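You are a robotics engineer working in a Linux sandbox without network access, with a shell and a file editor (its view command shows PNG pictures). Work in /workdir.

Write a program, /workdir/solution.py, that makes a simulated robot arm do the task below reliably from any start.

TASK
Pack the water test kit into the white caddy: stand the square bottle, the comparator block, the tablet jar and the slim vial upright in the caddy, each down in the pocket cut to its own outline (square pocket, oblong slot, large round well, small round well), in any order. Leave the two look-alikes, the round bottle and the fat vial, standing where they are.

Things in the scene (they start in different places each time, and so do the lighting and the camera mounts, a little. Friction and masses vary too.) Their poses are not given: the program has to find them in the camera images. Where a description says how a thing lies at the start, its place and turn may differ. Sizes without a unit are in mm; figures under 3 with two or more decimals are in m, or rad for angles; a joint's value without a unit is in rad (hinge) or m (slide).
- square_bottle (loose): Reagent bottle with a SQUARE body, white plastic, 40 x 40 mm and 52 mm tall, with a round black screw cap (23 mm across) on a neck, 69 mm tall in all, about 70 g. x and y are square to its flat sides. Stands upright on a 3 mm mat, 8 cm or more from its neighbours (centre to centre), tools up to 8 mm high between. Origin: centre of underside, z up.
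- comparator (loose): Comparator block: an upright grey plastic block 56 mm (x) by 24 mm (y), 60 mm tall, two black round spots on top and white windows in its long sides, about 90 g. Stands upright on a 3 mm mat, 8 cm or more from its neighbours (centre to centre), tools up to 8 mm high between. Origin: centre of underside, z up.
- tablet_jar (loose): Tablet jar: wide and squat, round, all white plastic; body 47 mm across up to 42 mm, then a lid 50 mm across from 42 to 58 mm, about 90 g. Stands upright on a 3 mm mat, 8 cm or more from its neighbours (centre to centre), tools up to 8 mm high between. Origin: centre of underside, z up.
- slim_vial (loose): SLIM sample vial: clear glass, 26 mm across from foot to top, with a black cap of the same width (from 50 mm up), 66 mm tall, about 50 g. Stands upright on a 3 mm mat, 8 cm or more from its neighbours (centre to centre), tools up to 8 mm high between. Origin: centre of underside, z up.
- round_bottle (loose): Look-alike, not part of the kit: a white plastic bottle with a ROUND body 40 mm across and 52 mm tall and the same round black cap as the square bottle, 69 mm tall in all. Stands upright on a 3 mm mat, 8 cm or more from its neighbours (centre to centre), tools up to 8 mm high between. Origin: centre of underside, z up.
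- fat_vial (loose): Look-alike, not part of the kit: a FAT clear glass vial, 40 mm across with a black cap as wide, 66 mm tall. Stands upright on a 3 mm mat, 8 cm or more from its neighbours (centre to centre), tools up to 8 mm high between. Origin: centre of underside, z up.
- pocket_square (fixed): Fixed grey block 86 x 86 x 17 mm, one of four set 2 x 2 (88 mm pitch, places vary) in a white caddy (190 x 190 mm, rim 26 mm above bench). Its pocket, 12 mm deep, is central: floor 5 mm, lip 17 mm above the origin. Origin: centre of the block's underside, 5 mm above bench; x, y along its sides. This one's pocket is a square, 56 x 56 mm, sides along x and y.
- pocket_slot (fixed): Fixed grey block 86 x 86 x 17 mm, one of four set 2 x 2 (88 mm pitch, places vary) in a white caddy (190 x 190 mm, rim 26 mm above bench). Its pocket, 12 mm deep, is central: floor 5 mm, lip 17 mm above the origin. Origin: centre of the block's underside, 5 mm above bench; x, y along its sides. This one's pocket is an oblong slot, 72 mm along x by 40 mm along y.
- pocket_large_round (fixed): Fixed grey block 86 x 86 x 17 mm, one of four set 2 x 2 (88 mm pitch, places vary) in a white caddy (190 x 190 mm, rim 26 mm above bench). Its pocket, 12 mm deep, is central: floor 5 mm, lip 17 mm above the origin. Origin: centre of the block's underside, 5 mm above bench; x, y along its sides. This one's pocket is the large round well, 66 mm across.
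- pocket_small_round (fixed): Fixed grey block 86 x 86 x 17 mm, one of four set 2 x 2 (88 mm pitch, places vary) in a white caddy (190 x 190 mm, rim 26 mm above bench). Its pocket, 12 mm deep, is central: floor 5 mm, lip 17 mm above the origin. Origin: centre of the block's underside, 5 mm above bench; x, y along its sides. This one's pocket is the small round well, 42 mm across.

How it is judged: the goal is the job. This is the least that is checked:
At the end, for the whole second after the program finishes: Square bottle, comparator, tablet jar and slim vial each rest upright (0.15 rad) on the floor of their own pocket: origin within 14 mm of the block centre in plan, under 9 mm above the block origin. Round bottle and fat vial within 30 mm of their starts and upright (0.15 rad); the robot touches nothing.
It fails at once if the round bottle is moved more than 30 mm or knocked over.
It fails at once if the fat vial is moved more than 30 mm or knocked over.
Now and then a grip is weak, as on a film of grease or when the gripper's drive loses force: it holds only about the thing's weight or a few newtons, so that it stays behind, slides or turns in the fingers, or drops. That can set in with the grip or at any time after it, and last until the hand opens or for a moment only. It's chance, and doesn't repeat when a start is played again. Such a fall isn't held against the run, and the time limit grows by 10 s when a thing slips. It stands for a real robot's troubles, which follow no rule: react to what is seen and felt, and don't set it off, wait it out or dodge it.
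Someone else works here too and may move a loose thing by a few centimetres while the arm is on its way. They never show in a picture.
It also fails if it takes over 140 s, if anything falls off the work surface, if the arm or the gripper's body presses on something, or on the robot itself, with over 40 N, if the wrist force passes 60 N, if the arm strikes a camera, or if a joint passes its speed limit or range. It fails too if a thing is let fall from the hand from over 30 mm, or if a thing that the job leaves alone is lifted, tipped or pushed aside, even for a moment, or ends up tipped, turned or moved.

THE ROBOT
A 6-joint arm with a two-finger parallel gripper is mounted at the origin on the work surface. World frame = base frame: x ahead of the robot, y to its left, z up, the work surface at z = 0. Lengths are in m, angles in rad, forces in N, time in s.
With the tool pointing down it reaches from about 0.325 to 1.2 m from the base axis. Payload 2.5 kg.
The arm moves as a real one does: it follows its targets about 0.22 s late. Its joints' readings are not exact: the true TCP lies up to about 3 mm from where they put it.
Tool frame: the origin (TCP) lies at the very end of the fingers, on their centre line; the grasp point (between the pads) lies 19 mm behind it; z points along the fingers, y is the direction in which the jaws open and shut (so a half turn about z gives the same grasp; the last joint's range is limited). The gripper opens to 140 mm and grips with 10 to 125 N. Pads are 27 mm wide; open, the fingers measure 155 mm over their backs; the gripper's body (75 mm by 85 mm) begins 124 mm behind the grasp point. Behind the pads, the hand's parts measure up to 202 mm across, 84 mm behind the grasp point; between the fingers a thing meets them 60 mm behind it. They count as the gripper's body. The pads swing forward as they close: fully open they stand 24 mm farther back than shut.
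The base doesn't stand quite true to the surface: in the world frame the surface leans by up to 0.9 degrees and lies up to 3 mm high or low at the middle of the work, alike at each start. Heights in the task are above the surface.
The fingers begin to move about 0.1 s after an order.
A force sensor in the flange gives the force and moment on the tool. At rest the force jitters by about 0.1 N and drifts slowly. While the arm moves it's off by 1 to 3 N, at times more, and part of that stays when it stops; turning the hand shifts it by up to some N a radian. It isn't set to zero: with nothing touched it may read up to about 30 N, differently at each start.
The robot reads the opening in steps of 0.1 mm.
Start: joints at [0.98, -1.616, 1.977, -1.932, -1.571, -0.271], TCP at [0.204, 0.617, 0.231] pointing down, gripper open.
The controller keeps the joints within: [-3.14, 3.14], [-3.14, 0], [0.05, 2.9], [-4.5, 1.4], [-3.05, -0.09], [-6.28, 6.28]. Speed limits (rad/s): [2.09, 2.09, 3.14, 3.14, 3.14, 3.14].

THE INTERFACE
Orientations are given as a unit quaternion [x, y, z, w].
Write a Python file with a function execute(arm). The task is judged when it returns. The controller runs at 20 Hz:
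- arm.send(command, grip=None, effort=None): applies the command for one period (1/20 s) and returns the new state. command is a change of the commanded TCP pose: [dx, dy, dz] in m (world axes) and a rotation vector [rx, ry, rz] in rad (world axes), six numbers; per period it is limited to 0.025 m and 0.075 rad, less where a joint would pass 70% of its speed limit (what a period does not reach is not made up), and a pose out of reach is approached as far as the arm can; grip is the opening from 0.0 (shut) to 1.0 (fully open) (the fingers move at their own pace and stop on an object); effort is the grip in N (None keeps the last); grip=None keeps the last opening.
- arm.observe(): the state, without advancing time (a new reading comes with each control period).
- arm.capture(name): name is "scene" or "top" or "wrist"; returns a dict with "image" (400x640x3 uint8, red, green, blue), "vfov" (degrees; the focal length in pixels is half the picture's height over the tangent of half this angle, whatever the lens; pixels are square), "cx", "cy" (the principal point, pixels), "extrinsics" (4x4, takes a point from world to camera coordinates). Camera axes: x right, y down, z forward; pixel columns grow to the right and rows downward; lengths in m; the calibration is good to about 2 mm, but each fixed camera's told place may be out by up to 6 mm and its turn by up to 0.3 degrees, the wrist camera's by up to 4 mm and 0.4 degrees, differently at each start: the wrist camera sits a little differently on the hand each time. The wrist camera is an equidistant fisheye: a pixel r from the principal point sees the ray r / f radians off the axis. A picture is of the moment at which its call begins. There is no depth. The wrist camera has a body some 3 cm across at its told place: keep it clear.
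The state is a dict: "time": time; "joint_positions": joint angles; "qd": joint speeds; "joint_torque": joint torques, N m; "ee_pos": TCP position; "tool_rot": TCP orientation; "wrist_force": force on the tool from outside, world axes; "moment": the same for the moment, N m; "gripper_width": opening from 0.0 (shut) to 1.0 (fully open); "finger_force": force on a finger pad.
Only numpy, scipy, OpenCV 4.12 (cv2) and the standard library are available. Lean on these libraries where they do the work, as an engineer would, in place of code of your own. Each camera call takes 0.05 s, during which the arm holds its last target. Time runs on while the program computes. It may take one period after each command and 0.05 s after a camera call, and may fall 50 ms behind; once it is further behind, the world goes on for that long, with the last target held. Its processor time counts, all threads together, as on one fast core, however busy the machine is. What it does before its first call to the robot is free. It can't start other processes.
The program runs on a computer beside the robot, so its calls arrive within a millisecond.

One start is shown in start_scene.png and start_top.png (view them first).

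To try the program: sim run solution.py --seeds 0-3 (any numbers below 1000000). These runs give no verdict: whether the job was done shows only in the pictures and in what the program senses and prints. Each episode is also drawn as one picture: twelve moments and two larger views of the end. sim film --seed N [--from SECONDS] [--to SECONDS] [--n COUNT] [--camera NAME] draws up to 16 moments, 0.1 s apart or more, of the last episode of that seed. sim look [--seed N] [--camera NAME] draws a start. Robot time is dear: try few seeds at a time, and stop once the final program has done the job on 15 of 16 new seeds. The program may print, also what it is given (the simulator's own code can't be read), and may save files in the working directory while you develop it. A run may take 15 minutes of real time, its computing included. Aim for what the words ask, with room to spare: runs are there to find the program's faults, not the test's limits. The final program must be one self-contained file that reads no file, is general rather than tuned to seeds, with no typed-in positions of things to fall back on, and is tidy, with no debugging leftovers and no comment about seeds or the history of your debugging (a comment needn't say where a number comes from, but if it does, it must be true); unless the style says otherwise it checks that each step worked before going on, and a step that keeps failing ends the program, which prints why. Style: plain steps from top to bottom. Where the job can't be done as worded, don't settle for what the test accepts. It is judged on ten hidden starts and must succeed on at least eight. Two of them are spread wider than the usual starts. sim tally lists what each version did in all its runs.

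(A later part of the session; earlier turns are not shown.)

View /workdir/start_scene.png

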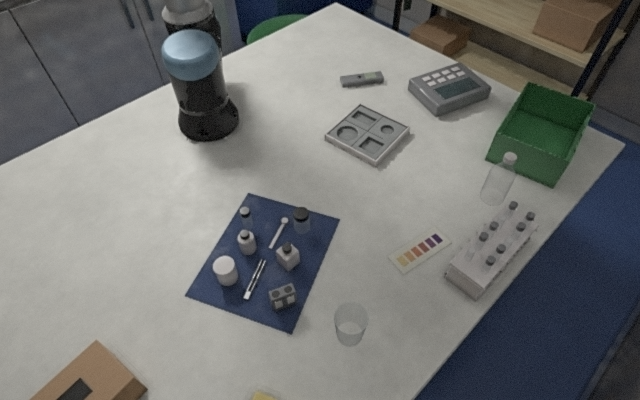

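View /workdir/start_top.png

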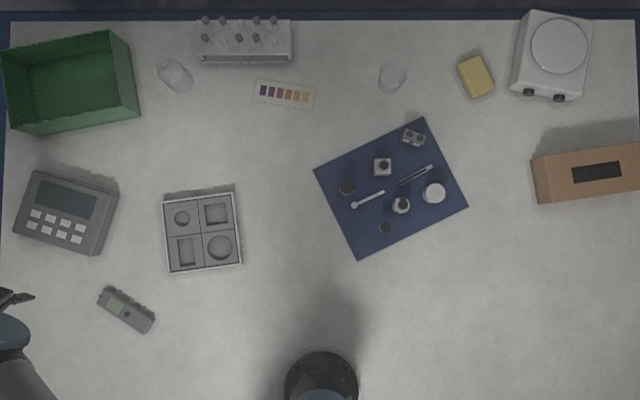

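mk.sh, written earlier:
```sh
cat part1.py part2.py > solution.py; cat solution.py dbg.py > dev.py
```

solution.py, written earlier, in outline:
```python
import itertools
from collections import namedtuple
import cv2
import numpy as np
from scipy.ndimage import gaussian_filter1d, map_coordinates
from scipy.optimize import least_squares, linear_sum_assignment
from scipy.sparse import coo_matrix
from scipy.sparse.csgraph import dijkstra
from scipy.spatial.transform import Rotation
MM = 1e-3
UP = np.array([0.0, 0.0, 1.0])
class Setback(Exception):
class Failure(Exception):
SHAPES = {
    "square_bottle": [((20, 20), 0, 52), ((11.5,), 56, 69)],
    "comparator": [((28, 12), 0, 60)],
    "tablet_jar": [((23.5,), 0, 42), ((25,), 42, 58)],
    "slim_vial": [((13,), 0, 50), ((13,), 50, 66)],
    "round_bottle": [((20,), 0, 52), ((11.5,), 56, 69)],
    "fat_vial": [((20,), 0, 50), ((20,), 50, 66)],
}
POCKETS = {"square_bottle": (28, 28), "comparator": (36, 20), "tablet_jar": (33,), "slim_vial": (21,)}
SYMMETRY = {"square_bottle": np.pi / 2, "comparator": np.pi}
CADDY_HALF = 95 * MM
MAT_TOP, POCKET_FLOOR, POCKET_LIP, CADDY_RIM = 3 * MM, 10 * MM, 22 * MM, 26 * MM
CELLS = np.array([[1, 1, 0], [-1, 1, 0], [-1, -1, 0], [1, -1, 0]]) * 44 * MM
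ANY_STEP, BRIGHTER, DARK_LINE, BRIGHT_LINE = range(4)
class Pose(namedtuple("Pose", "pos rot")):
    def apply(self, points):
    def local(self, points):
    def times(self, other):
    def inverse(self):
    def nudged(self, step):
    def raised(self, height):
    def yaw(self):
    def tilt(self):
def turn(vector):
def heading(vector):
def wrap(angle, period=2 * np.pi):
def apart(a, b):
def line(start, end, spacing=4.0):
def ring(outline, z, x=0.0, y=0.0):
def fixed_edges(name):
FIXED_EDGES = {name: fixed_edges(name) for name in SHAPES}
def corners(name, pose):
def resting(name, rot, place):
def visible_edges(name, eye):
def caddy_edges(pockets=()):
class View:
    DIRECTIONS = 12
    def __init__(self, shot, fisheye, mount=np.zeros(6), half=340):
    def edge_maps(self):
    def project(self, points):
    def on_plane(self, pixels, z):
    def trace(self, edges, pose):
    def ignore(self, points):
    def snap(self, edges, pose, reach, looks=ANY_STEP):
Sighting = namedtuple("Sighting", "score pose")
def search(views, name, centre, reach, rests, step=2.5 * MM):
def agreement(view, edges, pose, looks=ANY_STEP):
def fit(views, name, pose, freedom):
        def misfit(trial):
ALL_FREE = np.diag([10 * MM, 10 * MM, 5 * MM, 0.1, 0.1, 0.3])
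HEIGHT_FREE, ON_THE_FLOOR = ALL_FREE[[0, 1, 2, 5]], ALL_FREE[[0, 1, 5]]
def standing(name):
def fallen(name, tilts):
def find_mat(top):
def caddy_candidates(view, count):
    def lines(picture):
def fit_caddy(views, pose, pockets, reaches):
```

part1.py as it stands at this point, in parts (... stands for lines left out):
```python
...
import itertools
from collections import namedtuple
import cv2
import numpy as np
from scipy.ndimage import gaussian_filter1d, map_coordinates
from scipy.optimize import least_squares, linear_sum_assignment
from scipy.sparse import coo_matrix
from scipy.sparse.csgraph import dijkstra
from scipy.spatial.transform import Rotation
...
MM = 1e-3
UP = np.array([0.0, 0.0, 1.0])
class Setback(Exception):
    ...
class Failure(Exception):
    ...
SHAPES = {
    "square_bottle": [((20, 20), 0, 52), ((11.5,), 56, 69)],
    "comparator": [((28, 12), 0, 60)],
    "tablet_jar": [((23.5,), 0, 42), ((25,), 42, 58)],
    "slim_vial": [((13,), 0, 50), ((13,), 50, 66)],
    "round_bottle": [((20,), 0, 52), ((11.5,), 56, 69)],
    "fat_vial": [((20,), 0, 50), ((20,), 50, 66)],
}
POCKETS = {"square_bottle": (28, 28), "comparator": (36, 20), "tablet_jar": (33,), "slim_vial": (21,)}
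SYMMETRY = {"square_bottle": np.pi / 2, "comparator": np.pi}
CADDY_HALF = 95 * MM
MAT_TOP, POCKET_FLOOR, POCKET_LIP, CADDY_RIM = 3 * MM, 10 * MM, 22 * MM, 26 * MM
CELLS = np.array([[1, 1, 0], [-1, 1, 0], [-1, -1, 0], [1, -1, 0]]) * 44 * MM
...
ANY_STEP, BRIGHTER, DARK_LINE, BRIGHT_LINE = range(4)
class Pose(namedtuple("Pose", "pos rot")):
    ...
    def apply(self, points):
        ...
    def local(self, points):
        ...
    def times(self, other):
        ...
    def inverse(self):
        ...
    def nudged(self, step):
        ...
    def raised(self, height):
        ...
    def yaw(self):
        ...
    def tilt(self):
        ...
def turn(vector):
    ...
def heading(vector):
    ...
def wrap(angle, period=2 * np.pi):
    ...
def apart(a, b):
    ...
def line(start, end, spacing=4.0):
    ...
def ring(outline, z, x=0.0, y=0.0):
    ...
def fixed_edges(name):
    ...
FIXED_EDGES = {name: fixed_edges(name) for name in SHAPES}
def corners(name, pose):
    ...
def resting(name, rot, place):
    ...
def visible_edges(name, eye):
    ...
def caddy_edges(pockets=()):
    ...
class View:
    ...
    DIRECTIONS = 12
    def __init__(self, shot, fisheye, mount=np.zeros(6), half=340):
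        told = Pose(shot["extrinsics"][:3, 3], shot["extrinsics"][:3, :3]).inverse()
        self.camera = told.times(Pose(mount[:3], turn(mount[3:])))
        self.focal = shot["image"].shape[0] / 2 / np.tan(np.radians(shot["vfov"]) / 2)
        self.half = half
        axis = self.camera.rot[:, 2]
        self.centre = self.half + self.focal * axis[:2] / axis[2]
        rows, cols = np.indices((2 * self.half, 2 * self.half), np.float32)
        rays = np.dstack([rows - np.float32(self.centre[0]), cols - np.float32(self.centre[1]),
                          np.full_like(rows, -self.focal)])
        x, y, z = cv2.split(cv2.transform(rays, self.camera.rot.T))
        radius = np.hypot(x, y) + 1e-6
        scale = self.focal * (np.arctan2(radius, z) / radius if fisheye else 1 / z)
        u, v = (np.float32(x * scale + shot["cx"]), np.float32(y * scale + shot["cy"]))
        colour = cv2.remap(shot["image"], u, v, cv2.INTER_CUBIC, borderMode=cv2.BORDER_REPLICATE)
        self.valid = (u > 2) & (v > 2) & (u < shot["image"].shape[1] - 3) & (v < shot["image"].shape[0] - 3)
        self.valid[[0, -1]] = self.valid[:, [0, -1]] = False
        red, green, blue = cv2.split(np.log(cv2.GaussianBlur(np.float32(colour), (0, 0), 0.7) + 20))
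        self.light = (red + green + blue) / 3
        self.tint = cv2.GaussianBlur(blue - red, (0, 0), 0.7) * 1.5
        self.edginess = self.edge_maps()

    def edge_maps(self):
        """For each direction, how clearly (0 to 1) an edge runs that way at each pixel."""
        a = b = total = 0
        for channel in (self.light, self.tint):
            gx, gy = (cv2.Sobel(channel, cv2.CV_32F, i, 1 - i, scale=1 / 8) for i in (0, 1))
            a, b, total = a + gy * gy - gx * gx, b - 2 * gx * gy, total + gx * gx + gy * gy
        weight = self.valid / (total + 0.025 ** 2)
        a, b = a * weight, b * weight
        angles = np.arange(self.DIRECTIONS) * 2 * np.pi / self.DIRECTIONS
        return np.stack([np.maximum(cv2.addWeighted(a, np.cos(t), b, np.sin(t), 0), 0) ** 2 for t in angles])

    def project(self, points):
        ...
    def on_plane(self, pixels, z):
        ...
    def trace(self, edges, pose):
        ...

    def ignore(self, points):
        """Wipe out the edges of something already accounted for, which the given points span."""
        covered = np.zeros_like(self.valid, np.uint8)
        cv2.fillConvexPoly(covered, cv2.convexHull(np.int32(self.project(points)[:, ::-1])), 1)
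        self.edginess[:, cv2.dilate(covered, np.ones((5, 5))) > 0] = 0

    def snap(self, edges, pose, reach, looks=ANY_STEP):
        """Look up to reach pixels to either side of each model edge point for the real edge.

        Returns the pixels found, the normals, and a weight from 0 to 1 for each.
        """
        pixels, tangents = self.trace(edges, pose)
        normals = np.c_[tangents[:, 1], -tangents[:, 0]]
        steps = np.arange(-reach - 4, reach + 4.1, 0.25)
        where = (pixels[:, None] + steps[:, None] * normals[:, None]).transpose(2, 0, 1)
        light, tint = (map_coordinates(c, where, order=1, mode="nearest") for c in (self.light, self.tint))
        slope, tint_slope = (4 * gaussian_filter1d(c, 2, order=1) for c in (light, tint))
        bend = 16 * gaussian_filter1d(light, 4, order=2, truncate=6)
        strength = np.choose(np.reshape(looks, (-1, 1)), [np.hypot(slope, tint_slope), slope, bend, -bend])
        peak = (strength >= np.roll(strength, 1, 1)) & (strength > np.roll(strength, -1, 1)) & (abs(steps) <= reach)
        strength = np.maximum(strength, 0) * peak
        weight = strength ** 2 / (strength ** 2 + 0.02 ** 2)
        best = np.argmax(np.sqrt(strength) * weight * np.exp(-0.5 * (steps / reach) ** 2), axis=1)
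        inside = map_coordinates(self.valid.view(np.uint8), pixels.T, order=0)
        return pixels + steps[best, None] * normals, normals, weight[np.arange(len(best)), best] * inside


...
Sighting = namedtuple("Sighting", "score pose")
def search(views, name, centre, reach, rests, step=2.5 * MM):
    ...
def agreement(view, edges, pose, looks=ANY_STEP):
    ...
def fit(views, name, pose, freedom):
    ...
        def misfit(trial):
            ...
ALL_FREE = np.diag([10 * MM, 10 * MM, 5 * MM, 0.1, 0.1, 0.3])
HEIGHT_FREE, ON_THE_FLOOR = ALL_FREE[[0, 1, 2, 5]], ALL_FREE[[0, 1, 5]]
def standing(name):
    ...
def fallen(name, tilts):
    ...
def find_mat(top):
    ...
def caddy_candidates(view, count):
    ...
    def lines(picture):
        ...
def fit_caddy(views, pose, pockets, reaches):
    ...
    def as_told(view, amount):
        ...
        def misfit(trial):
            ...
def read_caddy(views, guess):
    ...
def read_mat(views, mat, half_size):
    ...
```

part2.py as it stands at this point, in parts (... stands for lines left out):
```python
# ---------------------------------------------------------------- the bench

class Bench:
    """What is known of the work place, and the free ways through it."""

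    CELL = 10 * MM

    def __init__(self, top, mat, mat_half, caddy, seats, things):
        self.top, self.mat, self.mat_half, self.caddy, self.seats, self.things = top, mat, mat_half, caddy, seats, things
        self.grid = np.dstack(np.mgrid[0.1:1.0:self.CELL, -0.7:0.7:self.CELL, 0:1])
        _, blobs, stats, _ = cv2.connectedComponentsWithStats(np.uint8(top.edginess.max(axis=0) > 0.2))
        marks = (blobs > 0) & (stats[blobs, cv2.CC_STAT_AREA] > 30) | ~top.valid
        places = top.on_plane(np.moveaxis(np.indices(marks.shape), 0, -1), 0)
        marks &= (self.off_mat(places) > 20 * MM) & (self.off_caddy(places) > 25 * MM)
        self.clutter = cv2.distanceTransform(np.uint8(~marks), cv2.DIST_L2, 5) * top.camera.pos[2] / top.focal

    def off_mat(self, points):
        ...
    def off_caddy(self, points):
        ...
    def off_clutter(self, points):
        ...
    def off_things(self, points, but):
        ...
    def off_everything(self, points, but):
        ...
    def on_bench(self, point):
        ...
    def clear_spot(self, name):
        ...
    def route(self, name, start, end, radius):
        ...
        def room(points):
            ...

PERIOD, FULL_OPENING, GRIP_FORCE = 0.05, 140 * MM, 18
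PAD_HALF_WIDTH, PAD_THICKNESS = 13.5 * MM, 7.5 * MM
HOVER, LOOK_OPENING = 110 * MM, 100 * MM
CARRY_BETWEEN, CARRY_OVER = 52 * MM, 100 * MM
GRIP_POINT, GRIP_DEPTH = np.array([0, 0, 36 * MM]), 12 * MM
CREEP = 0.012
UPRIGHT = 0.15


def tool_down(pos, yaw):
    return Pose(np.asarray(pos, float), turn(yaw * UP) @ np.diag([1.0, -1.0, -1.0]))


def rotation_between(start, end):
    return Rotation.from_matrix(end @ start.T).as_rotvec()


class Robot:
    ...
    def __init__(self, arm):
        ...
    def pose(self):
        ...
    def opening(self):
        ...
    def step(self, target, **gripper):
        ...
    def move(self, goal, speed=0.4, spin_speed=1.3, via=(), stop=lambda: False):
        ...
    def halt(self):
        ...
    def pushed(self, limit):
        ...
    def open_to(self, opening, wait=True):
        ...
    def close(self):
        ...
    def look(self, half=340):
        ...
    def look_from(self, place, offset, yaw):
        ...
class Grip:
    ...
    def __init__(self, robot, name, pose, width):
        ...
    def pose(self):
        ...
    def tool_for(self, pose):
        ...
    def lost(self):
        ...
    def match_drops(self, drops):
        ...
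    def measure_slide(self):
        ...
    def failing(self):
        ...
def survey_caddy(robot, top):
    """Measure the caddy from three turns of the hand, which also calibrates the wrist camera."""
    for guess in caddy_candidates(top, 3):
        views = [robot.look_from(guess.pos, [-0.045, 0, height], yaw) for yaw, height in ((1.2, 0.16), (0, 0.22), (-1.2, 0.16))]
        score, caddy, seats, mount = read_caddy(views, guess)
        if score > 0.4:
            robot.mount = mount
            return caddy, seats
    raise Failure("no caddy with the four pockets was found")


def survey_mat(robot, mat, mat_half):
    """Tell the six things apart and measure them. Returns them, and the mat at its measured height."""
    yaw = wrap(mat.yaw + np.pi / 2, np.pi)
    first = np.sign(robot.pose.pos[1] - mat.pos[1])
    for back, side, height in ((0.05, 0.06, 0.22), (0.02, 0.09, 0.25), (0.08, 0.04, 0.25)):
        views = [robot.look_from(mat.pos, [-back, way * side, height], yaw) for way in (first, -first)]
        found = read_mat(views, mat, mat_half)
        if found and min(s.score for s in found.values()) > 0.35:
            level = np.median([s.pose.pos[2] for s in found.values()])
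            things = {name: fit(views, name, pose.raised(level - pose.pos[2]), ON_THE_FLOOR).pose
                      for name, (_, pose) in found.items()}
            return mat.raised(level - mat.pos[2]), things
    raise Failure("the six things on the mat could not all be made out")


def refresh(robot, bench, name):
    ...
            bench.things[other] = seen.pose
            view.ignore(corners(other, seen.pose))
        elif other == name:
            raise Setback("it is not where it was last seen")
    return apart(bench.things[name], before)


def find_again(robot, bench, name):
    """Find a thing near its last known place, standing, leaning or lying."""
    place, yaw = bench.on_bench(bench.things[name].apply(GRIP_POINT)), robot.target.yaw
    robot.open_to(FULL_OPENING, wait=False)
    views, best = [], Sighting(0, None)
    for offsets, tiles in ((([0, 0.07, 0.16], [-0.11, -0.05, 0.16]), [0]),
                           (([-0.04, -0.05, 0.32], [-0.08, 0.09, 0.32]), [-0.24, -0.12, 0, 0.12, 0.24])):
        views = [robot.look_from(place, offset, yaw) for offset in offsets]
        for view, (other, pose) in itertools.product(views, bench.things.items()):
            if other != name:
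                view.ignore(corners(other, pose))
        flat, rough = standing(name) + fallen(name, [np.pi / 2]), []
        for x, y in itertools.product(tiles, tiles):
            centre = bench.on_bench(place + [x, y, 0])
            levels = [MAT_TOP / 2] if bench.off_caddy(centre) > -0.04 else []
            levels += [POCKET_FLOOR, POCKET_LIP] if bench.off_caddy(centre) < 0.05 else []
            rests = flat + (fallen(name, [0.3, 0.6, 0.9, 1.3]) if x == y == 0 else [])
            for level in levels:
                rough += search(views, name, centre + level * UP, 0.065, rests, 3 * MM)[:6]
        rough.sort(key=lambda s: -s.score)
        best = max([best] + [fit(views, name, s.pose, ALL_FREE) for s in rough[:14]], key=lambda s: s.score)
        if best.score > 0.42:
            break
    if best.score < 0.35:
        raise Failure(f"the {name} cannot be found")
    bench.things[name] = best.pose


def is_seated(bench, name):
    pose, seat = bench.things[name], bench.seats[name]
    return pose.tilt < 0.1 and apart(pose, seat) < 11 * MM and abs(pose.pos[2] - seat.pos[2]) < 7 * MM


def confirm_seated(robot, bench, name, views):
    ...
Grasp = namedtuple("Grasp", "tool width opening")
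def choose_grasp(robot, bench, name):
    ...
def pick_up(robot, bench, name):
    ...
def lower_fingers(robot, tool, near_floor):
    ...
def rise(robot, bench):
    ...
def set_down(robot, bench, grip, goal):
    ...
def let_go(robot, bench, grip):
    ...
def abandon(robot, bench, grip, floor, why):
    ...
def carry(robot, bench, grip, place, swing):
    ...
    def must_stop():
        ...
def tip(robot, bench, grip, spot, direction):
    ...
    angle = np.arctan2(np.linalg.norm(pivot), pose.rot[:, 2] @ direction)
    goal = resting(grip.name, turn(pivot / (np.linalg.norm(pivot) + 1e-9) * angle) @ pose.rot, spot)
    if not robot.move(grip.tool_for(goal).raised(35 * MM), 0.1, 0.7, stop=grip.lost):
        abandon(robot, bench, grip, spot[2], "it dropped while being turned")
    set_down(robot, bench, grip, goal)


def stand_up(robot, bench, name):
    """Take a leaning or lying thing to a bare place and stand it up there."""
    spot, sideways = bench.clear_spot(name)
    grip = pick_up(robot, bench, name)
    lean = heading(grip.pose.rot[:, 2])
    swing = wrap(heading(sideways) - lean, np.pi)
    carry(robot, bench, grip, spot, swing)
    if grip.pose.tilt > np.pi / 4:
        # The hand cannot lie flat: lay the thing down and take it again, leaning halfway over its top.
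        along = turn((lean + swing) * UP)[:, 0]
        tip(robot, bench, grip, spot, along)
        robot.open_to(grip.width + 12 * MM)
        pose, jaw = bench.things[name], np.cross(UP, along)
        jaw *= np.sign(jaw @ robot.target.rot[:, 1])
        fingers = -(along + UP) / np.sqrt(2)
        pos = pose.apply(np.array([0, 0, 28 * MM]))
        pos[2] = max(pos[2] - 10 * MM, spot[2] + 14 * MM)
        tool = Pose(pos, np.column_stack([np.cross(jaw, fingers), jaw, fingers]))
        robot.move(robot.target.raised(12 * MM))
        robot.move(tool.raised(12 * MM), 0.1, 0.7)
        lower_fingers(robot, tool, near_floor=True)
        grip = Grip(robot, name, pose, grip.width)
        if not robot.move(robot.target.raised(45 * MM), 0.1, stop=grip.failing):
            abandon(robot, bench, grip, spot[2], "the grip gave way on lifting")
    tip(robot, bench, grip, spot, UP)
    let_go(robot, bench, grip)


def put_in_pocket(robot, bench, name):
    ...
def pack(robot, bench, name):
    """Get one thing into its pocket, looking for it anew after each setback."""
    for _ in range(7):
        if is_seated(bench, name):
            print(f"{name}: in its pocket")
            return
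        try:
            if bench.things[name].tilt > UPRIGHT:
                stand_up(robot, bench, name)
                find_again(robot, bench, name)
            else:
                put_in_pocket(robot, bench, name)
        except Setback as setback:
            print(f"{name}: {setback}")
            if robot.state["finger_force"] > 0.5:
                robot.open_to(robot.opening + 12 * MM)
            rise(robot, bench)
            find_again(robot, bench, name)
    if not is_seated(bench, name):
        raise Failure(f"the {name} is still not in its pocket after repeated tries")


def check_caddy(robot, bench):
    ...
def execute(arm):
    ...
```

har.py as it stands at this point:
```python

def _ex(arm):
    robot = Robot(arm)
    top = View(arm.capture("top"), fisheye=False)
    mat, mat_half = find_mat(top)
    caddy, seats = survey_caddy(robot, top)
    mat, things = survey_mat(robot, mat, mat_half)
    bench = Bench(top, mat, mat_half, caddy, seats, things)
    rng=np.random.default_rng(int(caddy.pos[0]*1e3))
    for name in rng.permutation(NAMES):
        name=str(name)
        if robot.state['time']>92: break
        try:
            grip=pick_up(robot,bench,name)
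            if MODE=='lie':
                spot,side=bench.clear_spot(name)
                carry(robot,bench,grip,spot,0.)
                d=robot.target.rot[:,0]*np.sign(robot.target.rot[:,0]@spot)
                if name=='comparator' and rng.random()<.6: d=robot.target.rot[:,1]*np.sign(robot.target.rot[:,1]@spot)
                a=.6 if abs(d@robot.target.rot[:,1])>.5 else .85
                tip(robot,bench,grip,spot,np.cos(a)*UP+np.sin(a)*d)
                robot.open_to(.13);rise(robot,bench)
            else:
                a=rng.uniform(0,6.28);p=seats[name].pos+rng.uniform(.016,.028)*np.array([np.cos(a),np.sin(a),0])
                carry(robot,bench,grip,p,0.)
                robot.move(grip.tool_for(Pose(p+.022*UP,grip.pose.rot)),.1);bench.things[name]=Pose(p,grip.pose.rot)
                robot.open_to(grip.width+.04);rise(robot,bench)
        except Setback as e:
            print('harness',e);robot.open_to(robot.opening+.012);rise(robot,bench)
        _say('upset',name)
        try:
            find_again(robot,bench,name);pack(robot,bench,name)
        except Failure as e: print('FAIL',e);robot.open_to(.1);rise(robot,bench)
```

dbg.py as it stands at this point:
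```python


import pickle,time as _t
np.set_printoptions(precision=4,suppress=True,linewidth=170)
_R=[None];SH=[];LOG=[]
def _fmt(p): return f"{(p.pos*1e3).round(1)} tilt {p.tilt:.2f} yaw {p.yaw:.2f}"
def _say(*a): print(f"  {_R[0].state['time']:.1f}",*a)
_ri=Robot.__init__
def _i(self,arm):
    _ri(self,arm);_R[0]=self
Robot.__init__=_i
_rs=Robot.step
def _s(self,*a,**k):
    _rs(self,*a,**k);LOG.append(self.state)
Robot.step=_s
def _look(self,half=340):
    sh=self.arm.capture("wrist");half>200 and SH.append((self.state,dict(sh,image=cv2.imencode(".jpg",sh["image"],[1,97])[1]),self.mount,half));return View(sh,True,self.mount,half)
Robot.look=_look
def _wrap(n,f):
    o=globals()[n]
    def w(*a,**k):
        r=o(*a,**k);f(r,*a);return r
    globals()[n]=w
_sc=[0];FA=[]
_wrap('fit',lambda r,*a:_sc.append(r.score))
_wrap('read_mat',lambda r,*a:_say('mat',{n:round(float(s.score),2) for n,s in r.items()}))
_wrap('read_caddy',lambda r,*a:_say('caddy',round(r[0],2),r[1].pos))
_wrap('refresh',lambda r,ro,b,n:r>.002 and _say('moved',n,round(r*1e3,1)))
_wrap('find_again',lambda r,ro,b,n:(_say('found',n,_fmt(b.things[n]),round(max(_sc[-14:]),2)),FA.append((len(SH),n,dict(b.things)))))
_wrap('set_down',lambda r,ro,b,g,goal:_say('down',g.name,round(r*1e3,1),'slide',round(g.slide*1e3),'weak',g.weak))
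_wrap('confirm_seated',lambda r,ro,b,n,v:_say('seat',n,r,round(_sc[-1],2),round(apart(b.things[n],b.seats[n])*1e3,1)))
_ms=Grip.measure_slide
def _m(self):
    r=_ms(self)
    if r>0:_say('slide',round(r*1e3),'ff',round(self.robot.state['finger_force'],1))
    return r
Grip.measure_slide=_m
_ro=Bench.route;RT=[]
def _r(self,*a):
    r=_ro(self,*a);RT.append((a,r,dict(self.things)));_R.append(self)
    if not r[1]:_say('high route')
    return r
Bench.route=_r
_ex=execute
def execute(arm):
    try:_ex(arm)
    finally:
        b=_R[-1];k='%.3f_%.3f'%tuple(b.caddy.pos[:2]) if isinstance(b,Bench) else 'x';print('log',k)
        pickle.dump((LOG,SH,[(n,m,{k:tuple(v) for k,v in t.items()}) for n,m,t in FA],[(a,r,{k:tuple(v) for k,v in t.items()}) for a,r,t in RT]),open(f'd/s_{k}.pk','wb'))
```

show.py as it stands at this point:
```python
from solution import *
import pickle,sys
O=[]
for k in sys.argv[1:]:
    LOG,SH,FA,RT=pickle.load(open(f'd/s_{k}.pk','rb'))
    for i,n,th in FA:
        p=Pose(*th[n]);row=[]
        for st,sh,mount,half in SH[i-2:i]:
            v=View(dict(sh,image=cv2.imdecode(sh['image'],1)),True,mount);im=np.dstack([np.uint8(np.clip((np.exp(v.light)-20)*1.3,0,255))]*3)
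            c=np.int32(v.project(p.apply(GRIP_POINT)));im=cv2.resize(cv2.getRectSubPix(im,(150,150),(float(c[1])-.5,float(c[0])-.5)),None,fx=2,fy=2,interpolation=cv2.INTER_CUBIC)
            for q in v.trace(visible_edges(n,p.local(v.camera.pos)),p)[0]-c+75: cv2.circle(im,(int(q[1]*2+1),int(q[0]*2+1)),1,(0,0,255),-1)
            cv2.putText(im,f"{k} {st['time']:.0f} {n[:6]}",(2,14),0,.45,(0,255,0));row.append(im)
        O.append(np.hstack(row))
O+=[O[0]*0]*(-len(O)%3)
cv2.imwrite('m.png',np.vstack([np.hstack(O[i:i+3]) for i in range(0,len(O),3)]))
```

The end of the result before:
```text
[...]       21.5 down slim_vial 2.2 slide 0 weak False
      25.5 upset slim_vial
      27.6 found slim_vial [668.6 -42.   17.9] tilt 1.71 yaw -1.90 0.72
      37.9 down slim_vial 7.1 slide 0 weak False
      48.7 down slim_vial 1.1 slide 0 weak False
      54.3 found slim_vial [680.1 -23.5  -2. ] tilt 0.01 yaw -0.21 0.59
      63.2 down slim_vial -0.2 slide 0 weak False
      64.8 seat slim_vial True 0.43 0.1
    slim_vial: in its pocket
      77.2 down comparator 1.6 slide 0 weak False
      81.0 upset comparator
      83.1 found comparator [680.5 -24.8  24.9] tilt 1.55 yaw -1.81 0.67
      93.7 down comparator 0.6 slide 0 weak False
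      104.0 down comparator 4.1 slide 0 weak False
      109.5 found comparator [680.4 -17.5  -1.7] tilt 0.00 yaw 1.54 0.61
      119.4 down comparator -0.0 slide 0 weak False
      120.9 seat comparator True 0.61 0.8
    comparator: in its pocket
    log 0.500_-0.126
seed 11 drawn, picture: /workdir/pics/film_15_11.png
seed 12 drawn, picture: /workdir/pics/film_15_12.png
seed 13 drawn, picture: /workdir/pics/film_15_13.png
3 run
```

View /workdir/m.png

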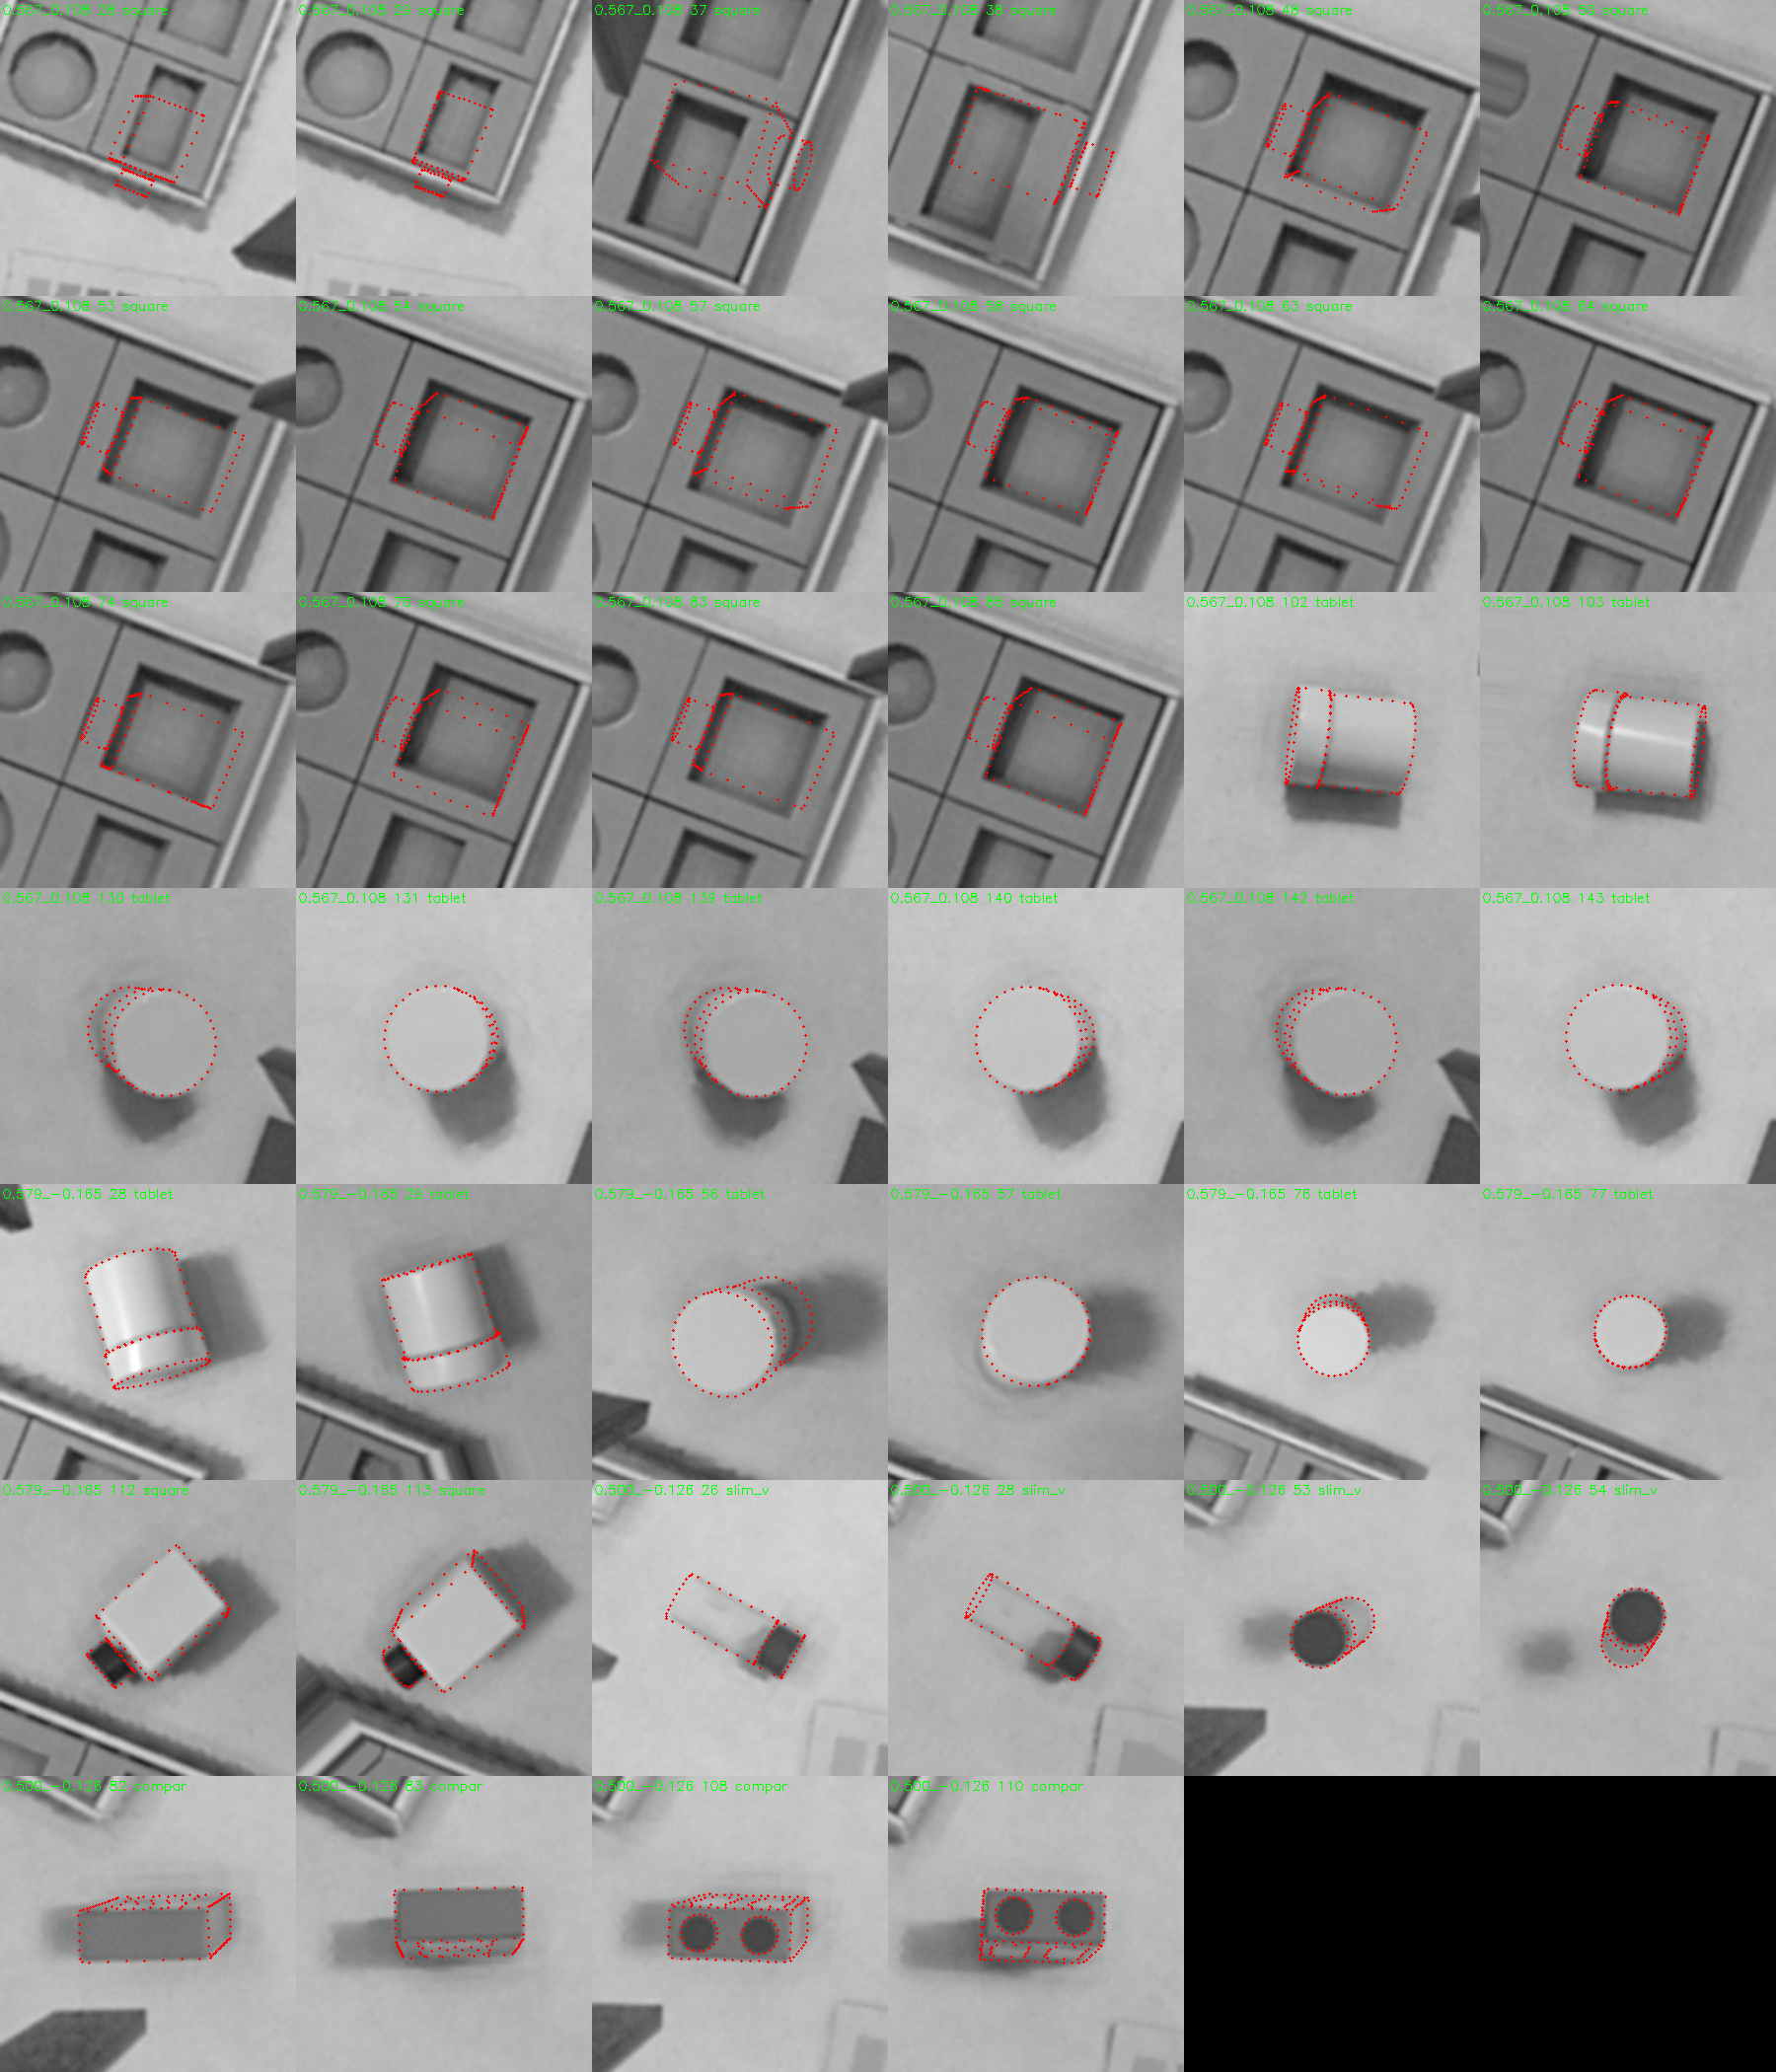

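```bash
cd /workdir; python3 - <<'E'
s=open('part1.py').read()
s=s.replace('''        self.edginess = self.edge_maps()
''','''        self.faint = 2.0 / np.maximum(cv2.blur(np.exp(self.light), (7, 7)), 80)  # the slope of a barely clear edge
        self.edginess = self.edge_maps()
''')
s=s.replace("(total + 0.025 ** 2)","(total + self.faint ** 2)")
s=s.replace("weight = strength ** 2 / (strength ** 2 + 0.02 ** 2)","faint = map_coordinates(self.faint, pixels.T, order=0, mode=\"nearest\")[:, None]\n        weight = strength ** 2 / (strength ** 2 + (0.8 * faint) ** 2)")
s=s.replace('''    def snap(self''','''    def discount(self, earlier, outline):
        """Fade the edges that an earlier picture already showed inside a level outline."""
        z = outline[0, 2]
        origin, unit = self.project(earlier.on_plane(np.array([[0.0, 0.0], [1.0, 1.0]]), z))
        warp = np.c_[np.diag(unit - origin), origin[::-1]]
        inside = cv2.fillConvexPoly(np.zeros_like(self.light), np.int32(self.project(outline)[:, ::-1]), 1)
        for now, before in zip(self.edginess, earlier.edginess):
            now *= 1 - inside * cv2.warpAffine(cv2.dilate(before, np.ones((3, 3))), warp, now.shape)

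    def snap(self''')
open('part1.py','w').write(s)

s=open('part2.py').read()
s=s.replace('''    def __init__(self, top, mat, mat_half, caddy, seats, things):
        self.top, self.mat, self.mat_half, self.caddy, self.seats, self.things = top, mat, mat_half, caddy, seats, things
''','''    def __init__(self, top, mat, mat_half, mat_view, things, caddy, caddy_view, seats):
        self.top, self.mat, self.mat_half, self.caddy = top, mat, mat_half, caddy
        self.things, self.seats = things, seats
        for name, pose in things.items():
            mat_view.ignore(corners(name, pose))
        square = np.sign(CELLS)
        self.backdrops = [(mat_view, mat.apply(square * np.r_[mat_half + 10 * MM, 0])),
                          (caddy_view, caddy.apply(square * (CADDY_HALF + 25 * MM) + POCKET_LIP * UP))]
''')
s=s.replace("top.edginess.max(axis=0) > 0.2","top.edginess.max(axis=0) > 0.3")
s=s.replace("            return caddy, seats\n","            return caddy, View(robot.shots[-2], True, mount), seats\n")
s=s.replace('''        score, caddy, seats, mount = read_caddy(views, guess)
''','''        score, caddy, seats, mount = read_caddy(views, guess)
''')
s=s.replace("return caddy, View(robot.shots[-2], True, mount), seats","views[1].remount(mount)\n            return caddy, views[1], seats")
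s=s.replace("views[1].remount(mount)\n            return caddy, views[1], seats","return caddy, robot.look(), seats")
s=s.replace("Measure the caddy from three turns of the hand, which also calibrates the wrist camera.\"\"\"","Measure the caddy from three turns of the hand, which also calibrates the wrist camera.\n\n    Returns the caddy's pose, a picture of it empty, and each item's seat.\n    \"\"\"")
s=s.replace("((1.2, 0.16), (0, 0.22), (-1.2, 0.16))","((1.2, 0.16), (0, 0.16), (-1.2, 0.22))")
s=s.replace("Returns them, and the mat at its measured height.","Returns the mat's pose, a picture of it, and their poses.")
s=s.replace("return mat.raised(level - mat.pos[2]), things","return mat.raised(level - mat.pos[2]), views[-1], things")
s=s.replace('''        caddy, seats = survey_caddy(robot, top)
        mat, things = survey_mat(robot, mat, mat_half)
        bench = Bench(top, mat, mat_half, caddy, seats, things)''','''        caddy, caddy_view, seats = survey_caddy(robot, top)
        mat, mat_view, things = survey_mat(robot, mat, mat_half)
        bench = Bench(top, mat, mat_half, mat_view, things, caddy, caddy_view, seats)''')
a=s.index('def find_again');b=s.index('def is_seated')
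s=s[:a]+'''def look_for(robot, bench, name, place, offset):
    """A picture without the edges of the open hand, the mat, the caddy and the other things."""
    view = robot.look_from(place, offset, robot.target.yaw)
    for part in OPEN_HAND:
        view.ignore(robot.pose.apply(part))
    for other, pose in bench.things.items():
        if other != name:
            view.ignore(corners(other, pose))
    for earlier, outline in bench.backdrops:
        view.discount(earlier, outline)
    return view


def best_rest(views, bench, name, centres, rests, freedom):
    """The best fitting of the given ways of resting, round any of the centres and on any floor there."""
    rough = []
    for centre in centres:
        levels = [MAT_TOP / 2] if bench.off_caddy(centre) > -0.04 else []
        levels += [POCKET_FLOOR, POCKET_LIP] if bench.off_caddy(centre) < 0.05 else []
        for level in levels:
            rough += search(views, name, bench.on_bench(centre) + level * UP, 0.065, rests, 3 * MM)[:8]
    rough = sorted((s for s in rough if bench.off_clutter(s.pose.apply(GRIP_POINT)[None]) > 5 * MM), key=lambda s: -s.score)
    return max([Sighting(0, None)] + [fit(views, name, s.pose, freedom) for s in rough[:10]], key=lambda s: s.score)


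def find_again(robot, bench, name):
    """Find a thing near its last known place, standing, lying or leaning, else further off."""
    place = bench.on_bench(bench.things[name].apply(GRIP_POINT))
    robot.open_to(FULL_OPENING, wait=False)
    views = [look_for(robot, bench, name, place, offset) for offset in ([0.03, 0.07, 0.19], [-0.11, -0.08, 0.19])]
    flat = standing(name) + fallen(name, [np.pi / 2])
    best = best_rest(views, bench, name, [place], flat, HEIGHT_FREE)
    leaning = best_rest(views, bench, name, [place], fallen(name, [0.3, 0.6, 0.9, 1.3]), ALL_FREE)
    if leaning.score > best.score + 0.06:
        best = leaning
    if best.score < 0.4:
        views = [look_for(robot, bench, name, place, offset) for offset in ([-0.04, -0.06, 0.34], [-0.04, 0.09, 0.34])]
        centres = [place + [x, y, 0] for x, y in itertools.product(np.arange(-2, 3) * 0.12, repeat=2)]
        best = max(best, best_rest(views, bench, name, centres, flat, HEIGHT_FREE), key=lambda s: s.score)
    if best.score < 0.3:
        raise Failure(f"the {name} cannot be found")
    bench.things[name] = best.pose


'''+s[b:]
s=s.replace('''UPRIGHT = 0.15
''','''UPRIGHT = 0.15
# Boxes round the pads, the links and the palm of the open hand, in the tool frame.
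OPEN_HAND = [np.array(list(itertools.product(x, side * np.array(y), z))) * MM for side in (-1, 1)
             for x, y, z in (((-15, 15), (68, 80), (-22, -90)), ((-20, 20), (55, 104), (-85, -150)),
                             ((-30, 30), (0, 70), (-125, -150)))]
''')
s=s.replace('''                stand_up(robot, bench, name)
                find_again(robot, bench, name)
''','''                stand_up(robot, bench, name)
''')
open('part2.py','w').write(s)
s=open('har.py').read()
s=s.replace("caddy, seats = survey","caddy, caddy_view, seats = survey").replace("mat, things = survey","mat, mat_view, things = survey").replace("mat_half, caddy, seats, things)","mat_half, mat_view, things, caddy, caddy_view, seats)")
open('har.py','w').write(s)
s=open('dbg.py').read()
s=s.replace("_wrap('refresh'","_wrap('best_rest',lambda r,*a:_say('   rest',round(r.score,2),r.pose and _fmt(r.pose)))\n_wrap('refresh'")
s=s.replace("    try:_ex(arm)","    TOP=arm.capture('top')\n    try:_ex(arm)").replace("pickle.dump((LOG,","pickle.dump((TOP,LOG,")
open('dbg.py','w').write(s)
E
sed -i 's/LOG,SH,FA,RT=pickle/TOP,LOG,SH,FA,RT=pickle/' show.py
sh mk.sh; cat > t4.py <<'E'
from solution import *
import pickle,glob,time
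np.set_printoptions(precision=2,suppress=True,linewidth=170)
M=[]
def pose(s): return Pose(s['ee_pos'],Rotation.from_quat(s['tool_rot']).as_matrix())
for f in sorted(glob.glob('d/r_*')):
    top,L,S=pickle.load(open(f,'rb'));tv=View(top,False);mat,hs=find_mat(tv);g=caddy_candidates(tv,1)[0]
    sc,cad,seats,mount=read_caddy([View(s[1],True) for s in S[:3]],g)
    r=read_mat([View(s[1],True,mount) for s in S[3:5]],mat,hs);print(f,sc,cad.pos*1e3,{n:round(float(s.score),2) for n,s in r.items()})
    b=Bench(tv,mat,hs,View(S[4][1],True,mount),{n:s.pose for n,s in r.items()},cad,View(S[1][1],True,mount),seats)
    row=[np.uint8(np.exp(tv.light)*(b.clutter>0))]
    for k in (2,3):
        v=View(S[k][1],True,mount)
        for part in OPEN_HAND: v.ignore(pose(S[k][0]).apply(part))
        for e,o in b.backdrops: v.discount(e,o)
        row.append(np.uint8(v.edginess.max(0)*255))
        print([round(float(best_rest([v],b,n,[cad.pos],standing(n)+fallen(n,[1.57]),HEIGHT_FREE).score),2) for n in POCKETS] if k==2 else '')
    M.append(np.hstack(row)[100:580])
cv2.imwrite('m.png',np.vstack(M[:3]))
LOG,SH,FA,RT=pickle.load(open('d/s_0.567_0.108.pk','rb'))
for i,n,th in FA[-3:]:
    print([round(float(fit([View(dict(sh,image=cv2.imdecode(sh['image'],1)),True,m)],n,Pose(*th[n]),ON_THE_FLOOR).score),2) for st,sh,m,h in SH[i-2:i+3]])
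i=FA[0][0];cv2.imwrite('m1.png',np.hstack([cv2.imdecode(s[1]['image'],1)[...,::-1] for s in SH[i-4:i-2]]))
E
OMP_NUM_THREADS=1 python3 t4.py
```

View /workdir/m.png

View /workdir/m1.png

```text
d/r_0.514.pk 0.9165360840999046 [642.69 139.71  -1.95] {'square_bottle': 0.67, 'comparator': 0.71, 'tablet_jar': 0.77, 'slim_vial': 0.5, 'round_bottle': 0.81, 'fat_vial': 0.56}
[0.19, 0.16, 0.25, 0.24]

d/r_0.519.pk 0.9231167219414543 [ 484.68 -218.01   -6.66] {'square_bottle': 0.69, 'comparator': 0.69, 'tablet_jar': 0.78, 'slim_vial': 0.62, 'round_bottle': 0.7, 'fat_vial': 0.72}
[0.14, 0.17, 0.22, 0.19]

d/r_0.530.pk 0.9132196560249003 [ 512.34 -198.39   -4.01] {'square_bottle': 0.66, 'comparator': 0.71, 'tablet_jar': 0.7, 'slim_vial': 0.61, 'round_bottle': 0.71, 'fat_vial': 0.65}
[0.14, 0.13, 0.23, 0.23]

d/r_0.559.pk 0.9271806851875003 [493.74 197.1   -8.76] {'square_bottle': 0.63, 'comparator': 0.7, 'tablet_jar': 0.8, 'slim_vial': 0.49, 'round_bottle': 0.75, 'fat_vial': 0.63}
[0.17, 0.24, 0.24, 0.21]

[0.57, 0.57, 0.44, 0.43, 0.38]
[0.54, 0.57, 0.42, 0.54, 0.49]
[0.57, 0.5, 0.5, 0.44, 0.51]
```

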